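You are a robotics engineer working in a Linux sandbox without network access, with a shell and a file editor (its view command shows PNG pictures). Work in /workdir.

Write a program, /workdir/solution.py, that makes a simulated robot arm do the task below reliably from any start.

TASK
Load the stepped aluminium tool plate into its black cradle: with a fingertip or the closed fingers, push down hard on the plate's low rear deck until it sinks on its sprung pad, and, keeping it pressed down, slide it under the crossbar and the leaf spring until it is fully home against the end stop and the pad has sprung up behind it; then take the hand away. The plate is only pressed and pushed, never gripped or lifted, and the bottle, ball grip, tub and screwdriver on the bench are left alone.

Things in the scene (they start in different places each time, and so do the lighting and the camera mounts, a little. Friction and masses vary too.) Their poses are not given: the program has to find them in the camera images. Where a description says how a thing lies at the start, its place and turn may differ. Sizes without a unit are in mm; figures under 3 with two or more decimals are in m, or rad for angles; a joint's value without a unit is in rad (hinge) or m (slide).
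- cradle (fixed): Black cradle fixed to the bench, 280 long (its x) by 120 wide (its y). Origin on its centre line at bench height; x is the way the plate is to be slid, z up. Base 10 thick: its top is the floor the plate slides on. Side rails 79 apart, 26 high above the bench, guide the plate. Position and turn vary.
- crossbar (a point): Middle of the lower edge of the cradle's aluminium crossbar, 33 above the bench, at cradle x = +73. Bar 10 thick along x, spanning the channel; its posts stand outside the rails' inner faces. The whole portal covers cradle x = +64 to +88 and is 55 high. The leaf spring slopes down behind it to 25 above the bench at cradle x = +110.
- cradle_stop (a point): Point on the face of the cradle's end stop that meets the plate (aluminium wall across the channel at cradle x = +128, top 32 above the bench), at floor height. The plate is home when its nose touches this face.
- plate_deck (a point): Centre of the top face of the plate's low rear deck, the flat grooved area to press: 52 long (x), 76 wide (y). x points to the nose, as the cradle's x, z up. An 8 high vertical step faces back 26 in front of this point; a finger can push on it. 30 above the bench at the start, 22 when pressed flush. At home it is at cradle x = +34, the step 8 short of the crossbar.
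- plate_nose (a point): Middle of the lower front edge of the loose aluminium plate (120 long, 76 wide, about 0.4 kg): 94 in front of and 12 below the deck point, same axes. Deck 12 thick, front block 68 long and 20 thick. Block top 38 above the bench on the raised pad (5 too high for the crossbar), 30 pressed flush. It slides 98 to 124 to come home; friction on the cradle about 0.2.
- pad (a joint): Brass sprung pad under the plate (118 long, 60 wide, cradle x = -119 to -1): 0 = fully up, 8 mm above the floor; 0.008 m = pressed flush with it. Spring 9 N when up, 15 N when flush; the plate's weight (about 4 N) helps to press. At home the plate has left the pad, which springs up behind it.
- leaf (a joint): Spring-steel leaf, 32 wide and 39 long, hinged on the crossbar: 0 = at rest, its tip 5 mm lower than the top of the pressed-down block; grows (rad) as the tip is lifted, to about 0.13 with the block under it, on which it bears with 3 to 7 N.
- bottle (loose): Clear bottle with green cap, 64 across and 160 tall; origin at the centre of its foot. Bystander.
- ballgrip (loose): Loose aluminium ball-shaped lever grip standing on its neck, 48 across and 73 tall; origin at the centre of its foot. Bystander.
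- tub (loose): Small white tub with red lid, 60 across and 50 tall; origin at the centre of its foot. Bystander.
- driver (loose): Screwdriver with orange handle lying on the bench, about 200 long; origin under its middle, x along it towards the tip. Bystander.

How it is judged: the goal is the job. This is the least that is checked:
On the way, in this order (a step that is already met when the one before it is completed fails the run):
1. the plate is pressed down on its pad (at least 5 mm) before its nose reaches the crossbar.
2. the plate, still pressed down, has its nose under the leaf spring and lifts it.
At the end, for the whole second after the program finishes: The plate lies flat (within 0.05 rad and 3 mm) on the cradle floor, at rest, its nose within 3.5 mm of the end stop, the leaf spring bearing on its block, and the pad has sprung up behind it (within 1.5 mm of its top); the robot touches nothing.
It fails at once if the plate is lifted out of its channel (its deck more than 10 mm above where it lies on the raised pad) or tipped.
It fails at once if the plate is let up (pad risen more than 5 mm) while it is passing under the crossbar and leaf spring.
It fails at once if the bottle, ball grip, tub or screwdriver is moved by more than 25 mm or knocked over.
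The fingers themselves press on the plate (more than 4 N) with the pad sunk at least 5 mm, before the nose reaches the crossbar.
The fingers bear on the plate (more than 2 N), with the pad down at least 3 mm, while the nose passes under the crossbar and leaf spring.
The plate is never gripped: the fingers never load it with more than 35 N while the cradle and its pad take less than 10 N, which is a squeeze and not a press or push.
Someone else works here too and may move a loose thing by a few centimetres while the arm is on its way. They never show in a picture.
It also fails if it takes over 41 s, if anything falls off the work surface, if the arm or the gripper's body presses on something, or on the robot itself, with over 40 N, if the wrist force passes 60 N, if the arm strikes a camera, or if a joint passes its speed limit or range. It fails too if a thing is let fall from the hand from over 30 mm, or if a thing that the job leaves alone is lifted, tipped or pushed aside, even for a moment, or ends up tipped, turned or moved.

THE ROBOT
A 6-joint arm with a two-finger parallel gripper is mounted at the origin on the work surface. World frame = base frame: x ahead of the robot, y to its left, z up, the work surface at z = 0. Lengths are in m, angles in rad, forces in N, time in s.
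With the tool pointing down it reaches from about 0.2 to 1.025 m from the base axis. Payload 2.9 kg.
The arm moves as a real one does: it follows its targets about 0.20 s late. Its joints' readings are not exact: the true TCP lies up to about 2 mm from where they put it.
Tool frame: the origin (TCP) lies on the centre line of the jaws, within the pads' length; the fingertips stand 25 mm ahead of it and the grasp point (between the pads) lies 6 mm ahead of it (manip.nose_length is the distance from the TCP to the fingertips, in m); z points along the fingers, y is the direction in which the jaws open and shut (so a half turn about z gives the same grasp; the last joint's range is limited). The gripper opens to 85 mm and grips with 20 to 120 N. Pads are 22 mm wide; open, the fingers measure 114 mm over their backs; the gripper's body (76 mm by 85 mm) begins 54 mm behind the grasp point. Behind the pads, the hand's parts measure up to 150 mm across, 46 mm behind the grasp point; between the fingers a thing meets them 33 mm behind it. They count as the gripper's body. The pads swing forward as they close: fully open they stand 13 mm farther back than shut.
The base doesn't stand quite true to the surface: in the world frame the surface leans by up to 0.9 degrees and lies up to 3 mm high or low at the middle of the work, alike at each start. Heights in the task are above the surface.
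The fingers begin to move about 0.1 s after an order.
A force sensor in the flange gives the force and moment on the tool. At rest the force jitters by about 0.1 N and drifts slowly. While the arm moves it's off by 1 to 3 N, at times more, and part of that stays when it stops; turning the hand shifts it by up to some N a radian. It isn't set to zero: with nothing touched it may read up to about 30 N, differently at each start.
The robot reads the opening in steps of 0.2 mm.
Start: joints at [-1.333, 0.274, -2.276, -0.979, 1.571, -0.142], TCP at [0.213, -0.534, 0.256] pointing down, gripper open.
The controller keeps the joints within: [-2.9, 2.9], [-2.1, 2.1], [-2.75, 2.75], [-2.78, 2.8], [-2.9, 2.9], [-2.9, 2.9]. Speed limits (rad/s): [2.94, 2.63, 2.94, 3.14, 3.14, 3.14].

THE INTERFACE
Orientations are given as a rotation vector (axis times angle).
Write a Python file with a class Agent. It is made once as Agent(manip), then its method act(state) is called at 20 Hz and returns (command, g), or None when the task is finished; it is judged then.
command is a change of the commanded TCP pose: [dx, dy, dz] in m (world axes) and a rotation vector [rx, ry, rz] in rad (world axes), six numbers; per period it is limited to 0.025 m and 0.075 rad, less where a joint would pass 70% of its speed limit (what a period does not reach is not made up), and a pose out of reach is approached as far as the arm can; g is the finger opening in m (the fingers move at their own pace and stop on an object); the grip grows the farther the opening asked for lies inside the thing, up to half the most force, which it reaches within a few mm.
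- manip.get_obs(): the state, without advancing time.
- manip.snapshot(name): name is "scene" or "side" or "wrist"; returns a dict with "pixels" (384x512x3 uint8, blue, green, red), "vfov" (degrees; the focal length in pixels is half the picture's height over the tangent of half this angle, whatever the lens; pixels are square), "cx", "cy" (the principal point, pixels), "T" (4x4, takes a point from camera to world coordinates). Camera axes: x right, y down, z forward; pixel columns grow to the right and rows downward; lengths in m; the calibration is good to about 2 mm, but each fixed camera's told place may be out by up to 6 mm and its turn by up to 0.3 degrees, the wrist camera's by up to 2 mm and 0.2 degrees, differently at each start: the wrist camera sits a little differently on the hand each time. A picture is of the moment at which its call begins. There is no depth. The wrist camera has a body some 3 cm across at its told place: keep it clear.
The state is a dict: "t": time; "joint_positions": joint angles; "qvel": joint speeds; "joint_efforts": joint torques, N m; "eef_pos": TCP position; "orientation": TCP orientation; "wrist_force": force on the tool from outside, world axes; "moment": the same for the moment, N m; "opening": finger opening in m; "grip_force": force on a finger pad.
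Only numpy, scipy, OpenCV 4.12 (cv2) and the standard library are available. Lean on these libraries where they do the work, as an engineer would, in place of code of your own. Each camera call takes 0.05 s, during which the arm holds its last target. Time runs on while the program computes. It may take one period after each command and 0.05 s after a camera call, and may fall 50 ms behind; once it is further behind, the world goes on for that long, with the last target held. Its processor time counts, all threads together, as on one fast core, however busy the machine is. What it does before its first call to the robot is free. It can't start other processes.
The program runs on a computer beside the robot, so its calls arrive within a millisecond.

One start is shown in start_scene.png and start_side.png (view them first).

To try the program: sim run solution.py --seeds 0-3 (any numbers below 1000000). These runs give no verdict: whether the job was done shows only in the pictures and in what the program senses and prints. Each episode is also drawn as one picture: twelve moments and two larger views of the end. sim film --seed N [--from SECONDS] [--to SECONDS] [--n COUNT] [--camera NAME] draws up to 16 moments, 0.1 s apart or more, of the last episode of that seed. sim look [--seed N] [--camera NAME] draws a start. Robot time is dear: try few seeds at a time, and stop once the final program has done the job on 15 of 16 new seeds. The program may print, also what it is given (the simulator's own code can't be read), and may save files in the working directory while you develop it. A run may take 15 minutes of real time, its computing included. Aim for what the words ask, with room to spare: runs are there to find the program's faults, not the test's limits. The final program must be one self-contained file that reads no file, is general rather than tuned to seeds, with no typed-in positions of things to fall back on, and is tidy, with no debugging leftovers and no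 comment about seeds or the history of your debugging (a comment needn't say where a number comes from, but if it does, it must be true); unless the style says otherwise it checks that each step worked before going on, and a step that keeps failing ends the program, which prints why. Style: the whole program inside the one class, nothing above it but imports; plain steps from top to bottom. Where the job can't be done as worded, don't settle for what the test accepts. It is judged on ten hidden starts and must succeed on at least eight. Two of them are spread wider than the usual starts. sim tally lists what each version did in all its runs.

View /workdir/start_scene.png

View /workdir/start_side.png

```bash
cd /workdir; ls -la; sim --help; sim run --help; sim look --help; sim film --help; nproc; python3 -c "import cv2, scipy; print(cv2.__version__, scipy.__version__)"
```

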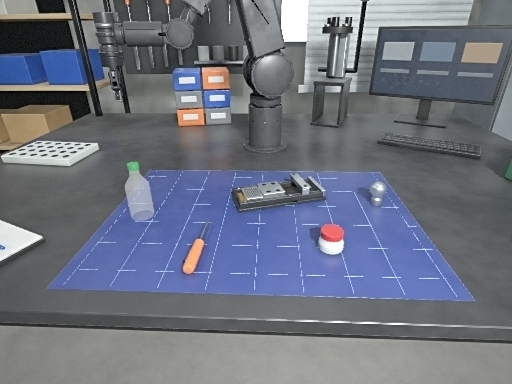

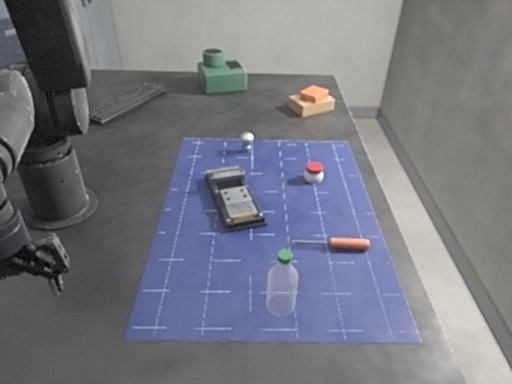

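```text
total 536
drwxr-xr-x  3 agent agent   4096 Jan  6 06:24 .
drwxr-xr-x 23 root  root    4096 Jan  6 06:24 ..
drwxr-xr-x  2 agent agent   4096 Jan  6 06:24 pics
-rw-r--r--  1 agent agent 267671 Jan  1  1970 start_scene.png
-rw-r--r--  1 agent agent 264871 Jan  1  1970 start_side.png
usage: sim [-h] {run,look,film,tally} ...

positional arguments:
  {run,look,film,tally}

options:
  -h, --help            show this help message and exit
usage: sim run [-h] [--seeds SEEDS] [--film] program

positional arguments:
  program

options:
  -h, --help     show this help message and exit
  --seeds SEEDS
  --film
usage: sim look [-h] [--seed SEED] [--camera CAMERA]

options:
  -h, --help       show this help message and exit
  --seed SEED
  --camera CAMERA
usage: sim film [-h] [--seed SEED] [--from START] [--to STOP] [--n N]
                [--camera CAMERA]

options:
  -h, --help       show this help message and exit
  --seed SEED
  --from START
  --to STOP
  --n N
  --camera CAMERA
4
4.12.0 1.16.1
```

```bash
cd /workdir; for s in 0 1 2 3 4 5 6 7; do sim look --seed $s --camera scene; done; sim look --seed 0 --camera wrist; sim look --seed 0; ls pics; sim tally
```

```text
picture: /workdir/pics/look_1.png
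picture: /workdir/pics/look_2.png
picture: /workdir/pics/look_3.png
picture: /workdir/pics/look_4.png
picture: /workdir/pics/look_5.png
picture: /workdir/pics/look_6.png
picture: /workdir/pics/look_7.png
picture: /workdir/pics/look_8.png
picture: /workdir/pics/look_9.png
picture: /workdir/pics/look_10.png
look_1.png
look_10.png
look_2.png
look_3.png
look_4.png
look_5.png
look_6.png
look_7.png
look_8.png
look_9.png
no runs yet
```

```bash
cd /workdir; python3 -c "
import cv2,numpy as np
im=[cv2.imread(f'pics/look_{i}.png') for i in range(1,10)]
print([i.shape for i in im])
cv2.imwrite('m.png',np.vstack([np.hstack(im[i:i+3]) for i in (0,3,6)]))"
```

View /workdir/m.png

```text
[(384, 512, 3), (384, 512, 3), (384, 512, 3), (384, 512, 3), (384, 512, 3), (384, 512, 3), (384, 512, 3), (384, 512, 3), (384, 512, 3)]
```

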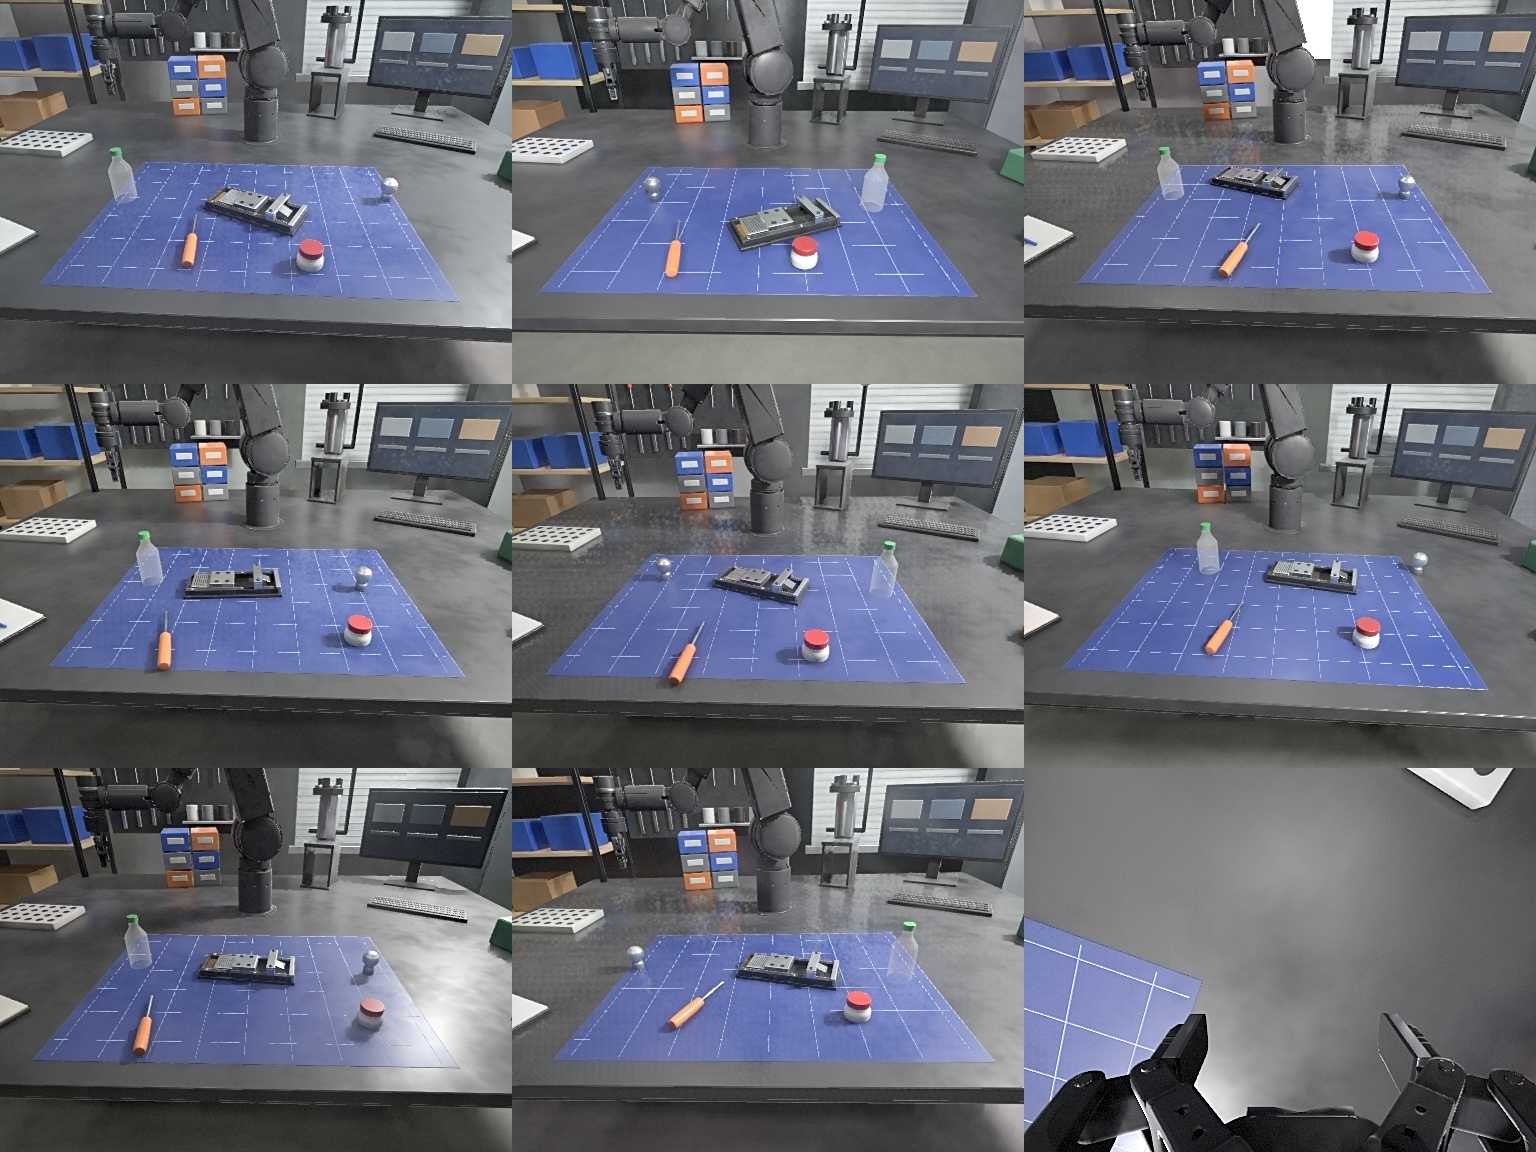

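```bash
cd /workdir; mkdir -p data; cat > probe.py <<'E'
import numpy as np, pickle, time
from scipy.spatial.transform import Rotation as R
class Agent:
    def __init__(s,m):
        s.m=m; s.d={}; s.g=s.run()
    def act(s,st):
        s.st=st
        return next(s.g,None)
    def snap(s,k,n):
        s.d[k]=(s.m.snapshot(n),s.m.get_obs())
    def go(s,p,r,T):
        dp=(np.array(p)-s.p); dr=(r*s.r.inv()).as_rotvec(); n=int(T*20); u=np.linspace(0,1,n+1); u=np.diff(3*u**2-2*u**3)
        for a in u: yield np.r_[dp*a,dr*a],0.0
        s.p=np.array(p); s.r=r
        for i in range(12): yield np.zeros(6),0.0
        print({k:np.round(v,4) for k,v in s.st.items()})
    def run(s):
        np.set_printoptions(precision=4,suppress=True)
        print(s.st, s.m.nose_length)
        s.p=np.array(s.st['eef_pos']); s.r=R.from_rotvec(s.st['orientation']); print(s.r.as_matrix())
        for n in('scene','side','wrist'):
            s.snap(n,n); print(n,{k:v for k,v in s.d[n][0].items() if k!='pixels'})
        T=s.d['wrist'][0]['T']; H=np.eye(4); H[:3,:3]=s.r.as_matrix(); H[:3,3]=s.p; print(np.linalg.inv(H)@T)
        pickle.dump(s.d,open(f'/workdir/data/p{int(time.time()*10)}.pkl','wb'))
        yield np.zeros(6),0.0
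E
sim run probe.py --seeds 0
```

```text
seed 0: ran (1.5 s)
  peaks (forces smoothed over 0.04 s; joint_speed as a share of its limit): {'wrist_N': 0.09, 'joint_speed': 0.0}
  printed:
    {'t': 0.0, 'joint_positions': array([-1.3333,  0.2743, -2.2762, -0.9785,  1.5708, -0.1423]), 'qvel': array([ 0.0002, -0.0002, -0.0005, -0.0007, -0.0008, -0.0001]), 'joint_efforts': array([  0.4538, -39.9015,  20.1581,  -6.3576,   0.0014,   0.0024]), 'eef_pos': array([ 0.2131, -0.5337,  0.2558]), 'orientation': array([-2.6001,  1.7617,  0.0014]), 'wrist_force': array([  3.8165,   6.8418, -11.4286]), 'moment': array([ 0.2235, -0.0255,  0.0607]), 'grip_force': 0.0, 'opening': 0.08535999999999999} 0.025
    [[ 0.3707 -0.9287 -0.0003]
     [-0.9287 -0.3707  0.0012]
     [-0.0012 -0.0002 -1.    ]]
    scene {'vfov': 62.7206772854329, 'cx': 255.6057870766645, 'cy': 192.4347549261105, 'T': array([[-0.0462,  0.4845, -0.8736,  1.3672],
           [ 0.9989,  0.0278, -0.0375,  0.0426],
           [ 0.0061, -0.8743, -0.4853,  0.4919],
           [ 0.    ,  0.    ,  0.    ,  1.    ]])}
    side {'vfov': 50.46911530209506, 'cx': 255.31615970011583, 'cy': 194.63575245319188, 'T': array([[ 0.9998, -0.0142,  0.0131,  0.5744],
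           [-0.0189, -0.5697,  0.8216, -0.9396],
           [-0.0042, -0.8217, -0.5699,  0.7065],
           [ 0.    ,  0.    ,  0.    ,  1.    ]])}
    wrist {'vfov': 66.51754806219722, 'cx': 259.7370696513182, 'cy': 190.30397163971904, 'T': array([[-0.9291, -0.353 , -0.1103,  0.2452],
           [-0.3699,  0.887 ,  0.2764, -0.6033],
           [ 0.0002,  0.2976, -0.9547,  0.3729],
           [ 0.    ,  0.    ,  0.    ,  1.    ]])}
    [[-0.0009 -0.9551 -0.2964  0.0764]
     [ 1.     -0.001   0.0001 -0.0041]
     [-0.0004 -0.2964  0.9551 -0.1172]
     [ 0.      0.      0.      1.    ]]
seed 0 drawn, picture: /workdir/pics/film_1_0.png
1 run
```

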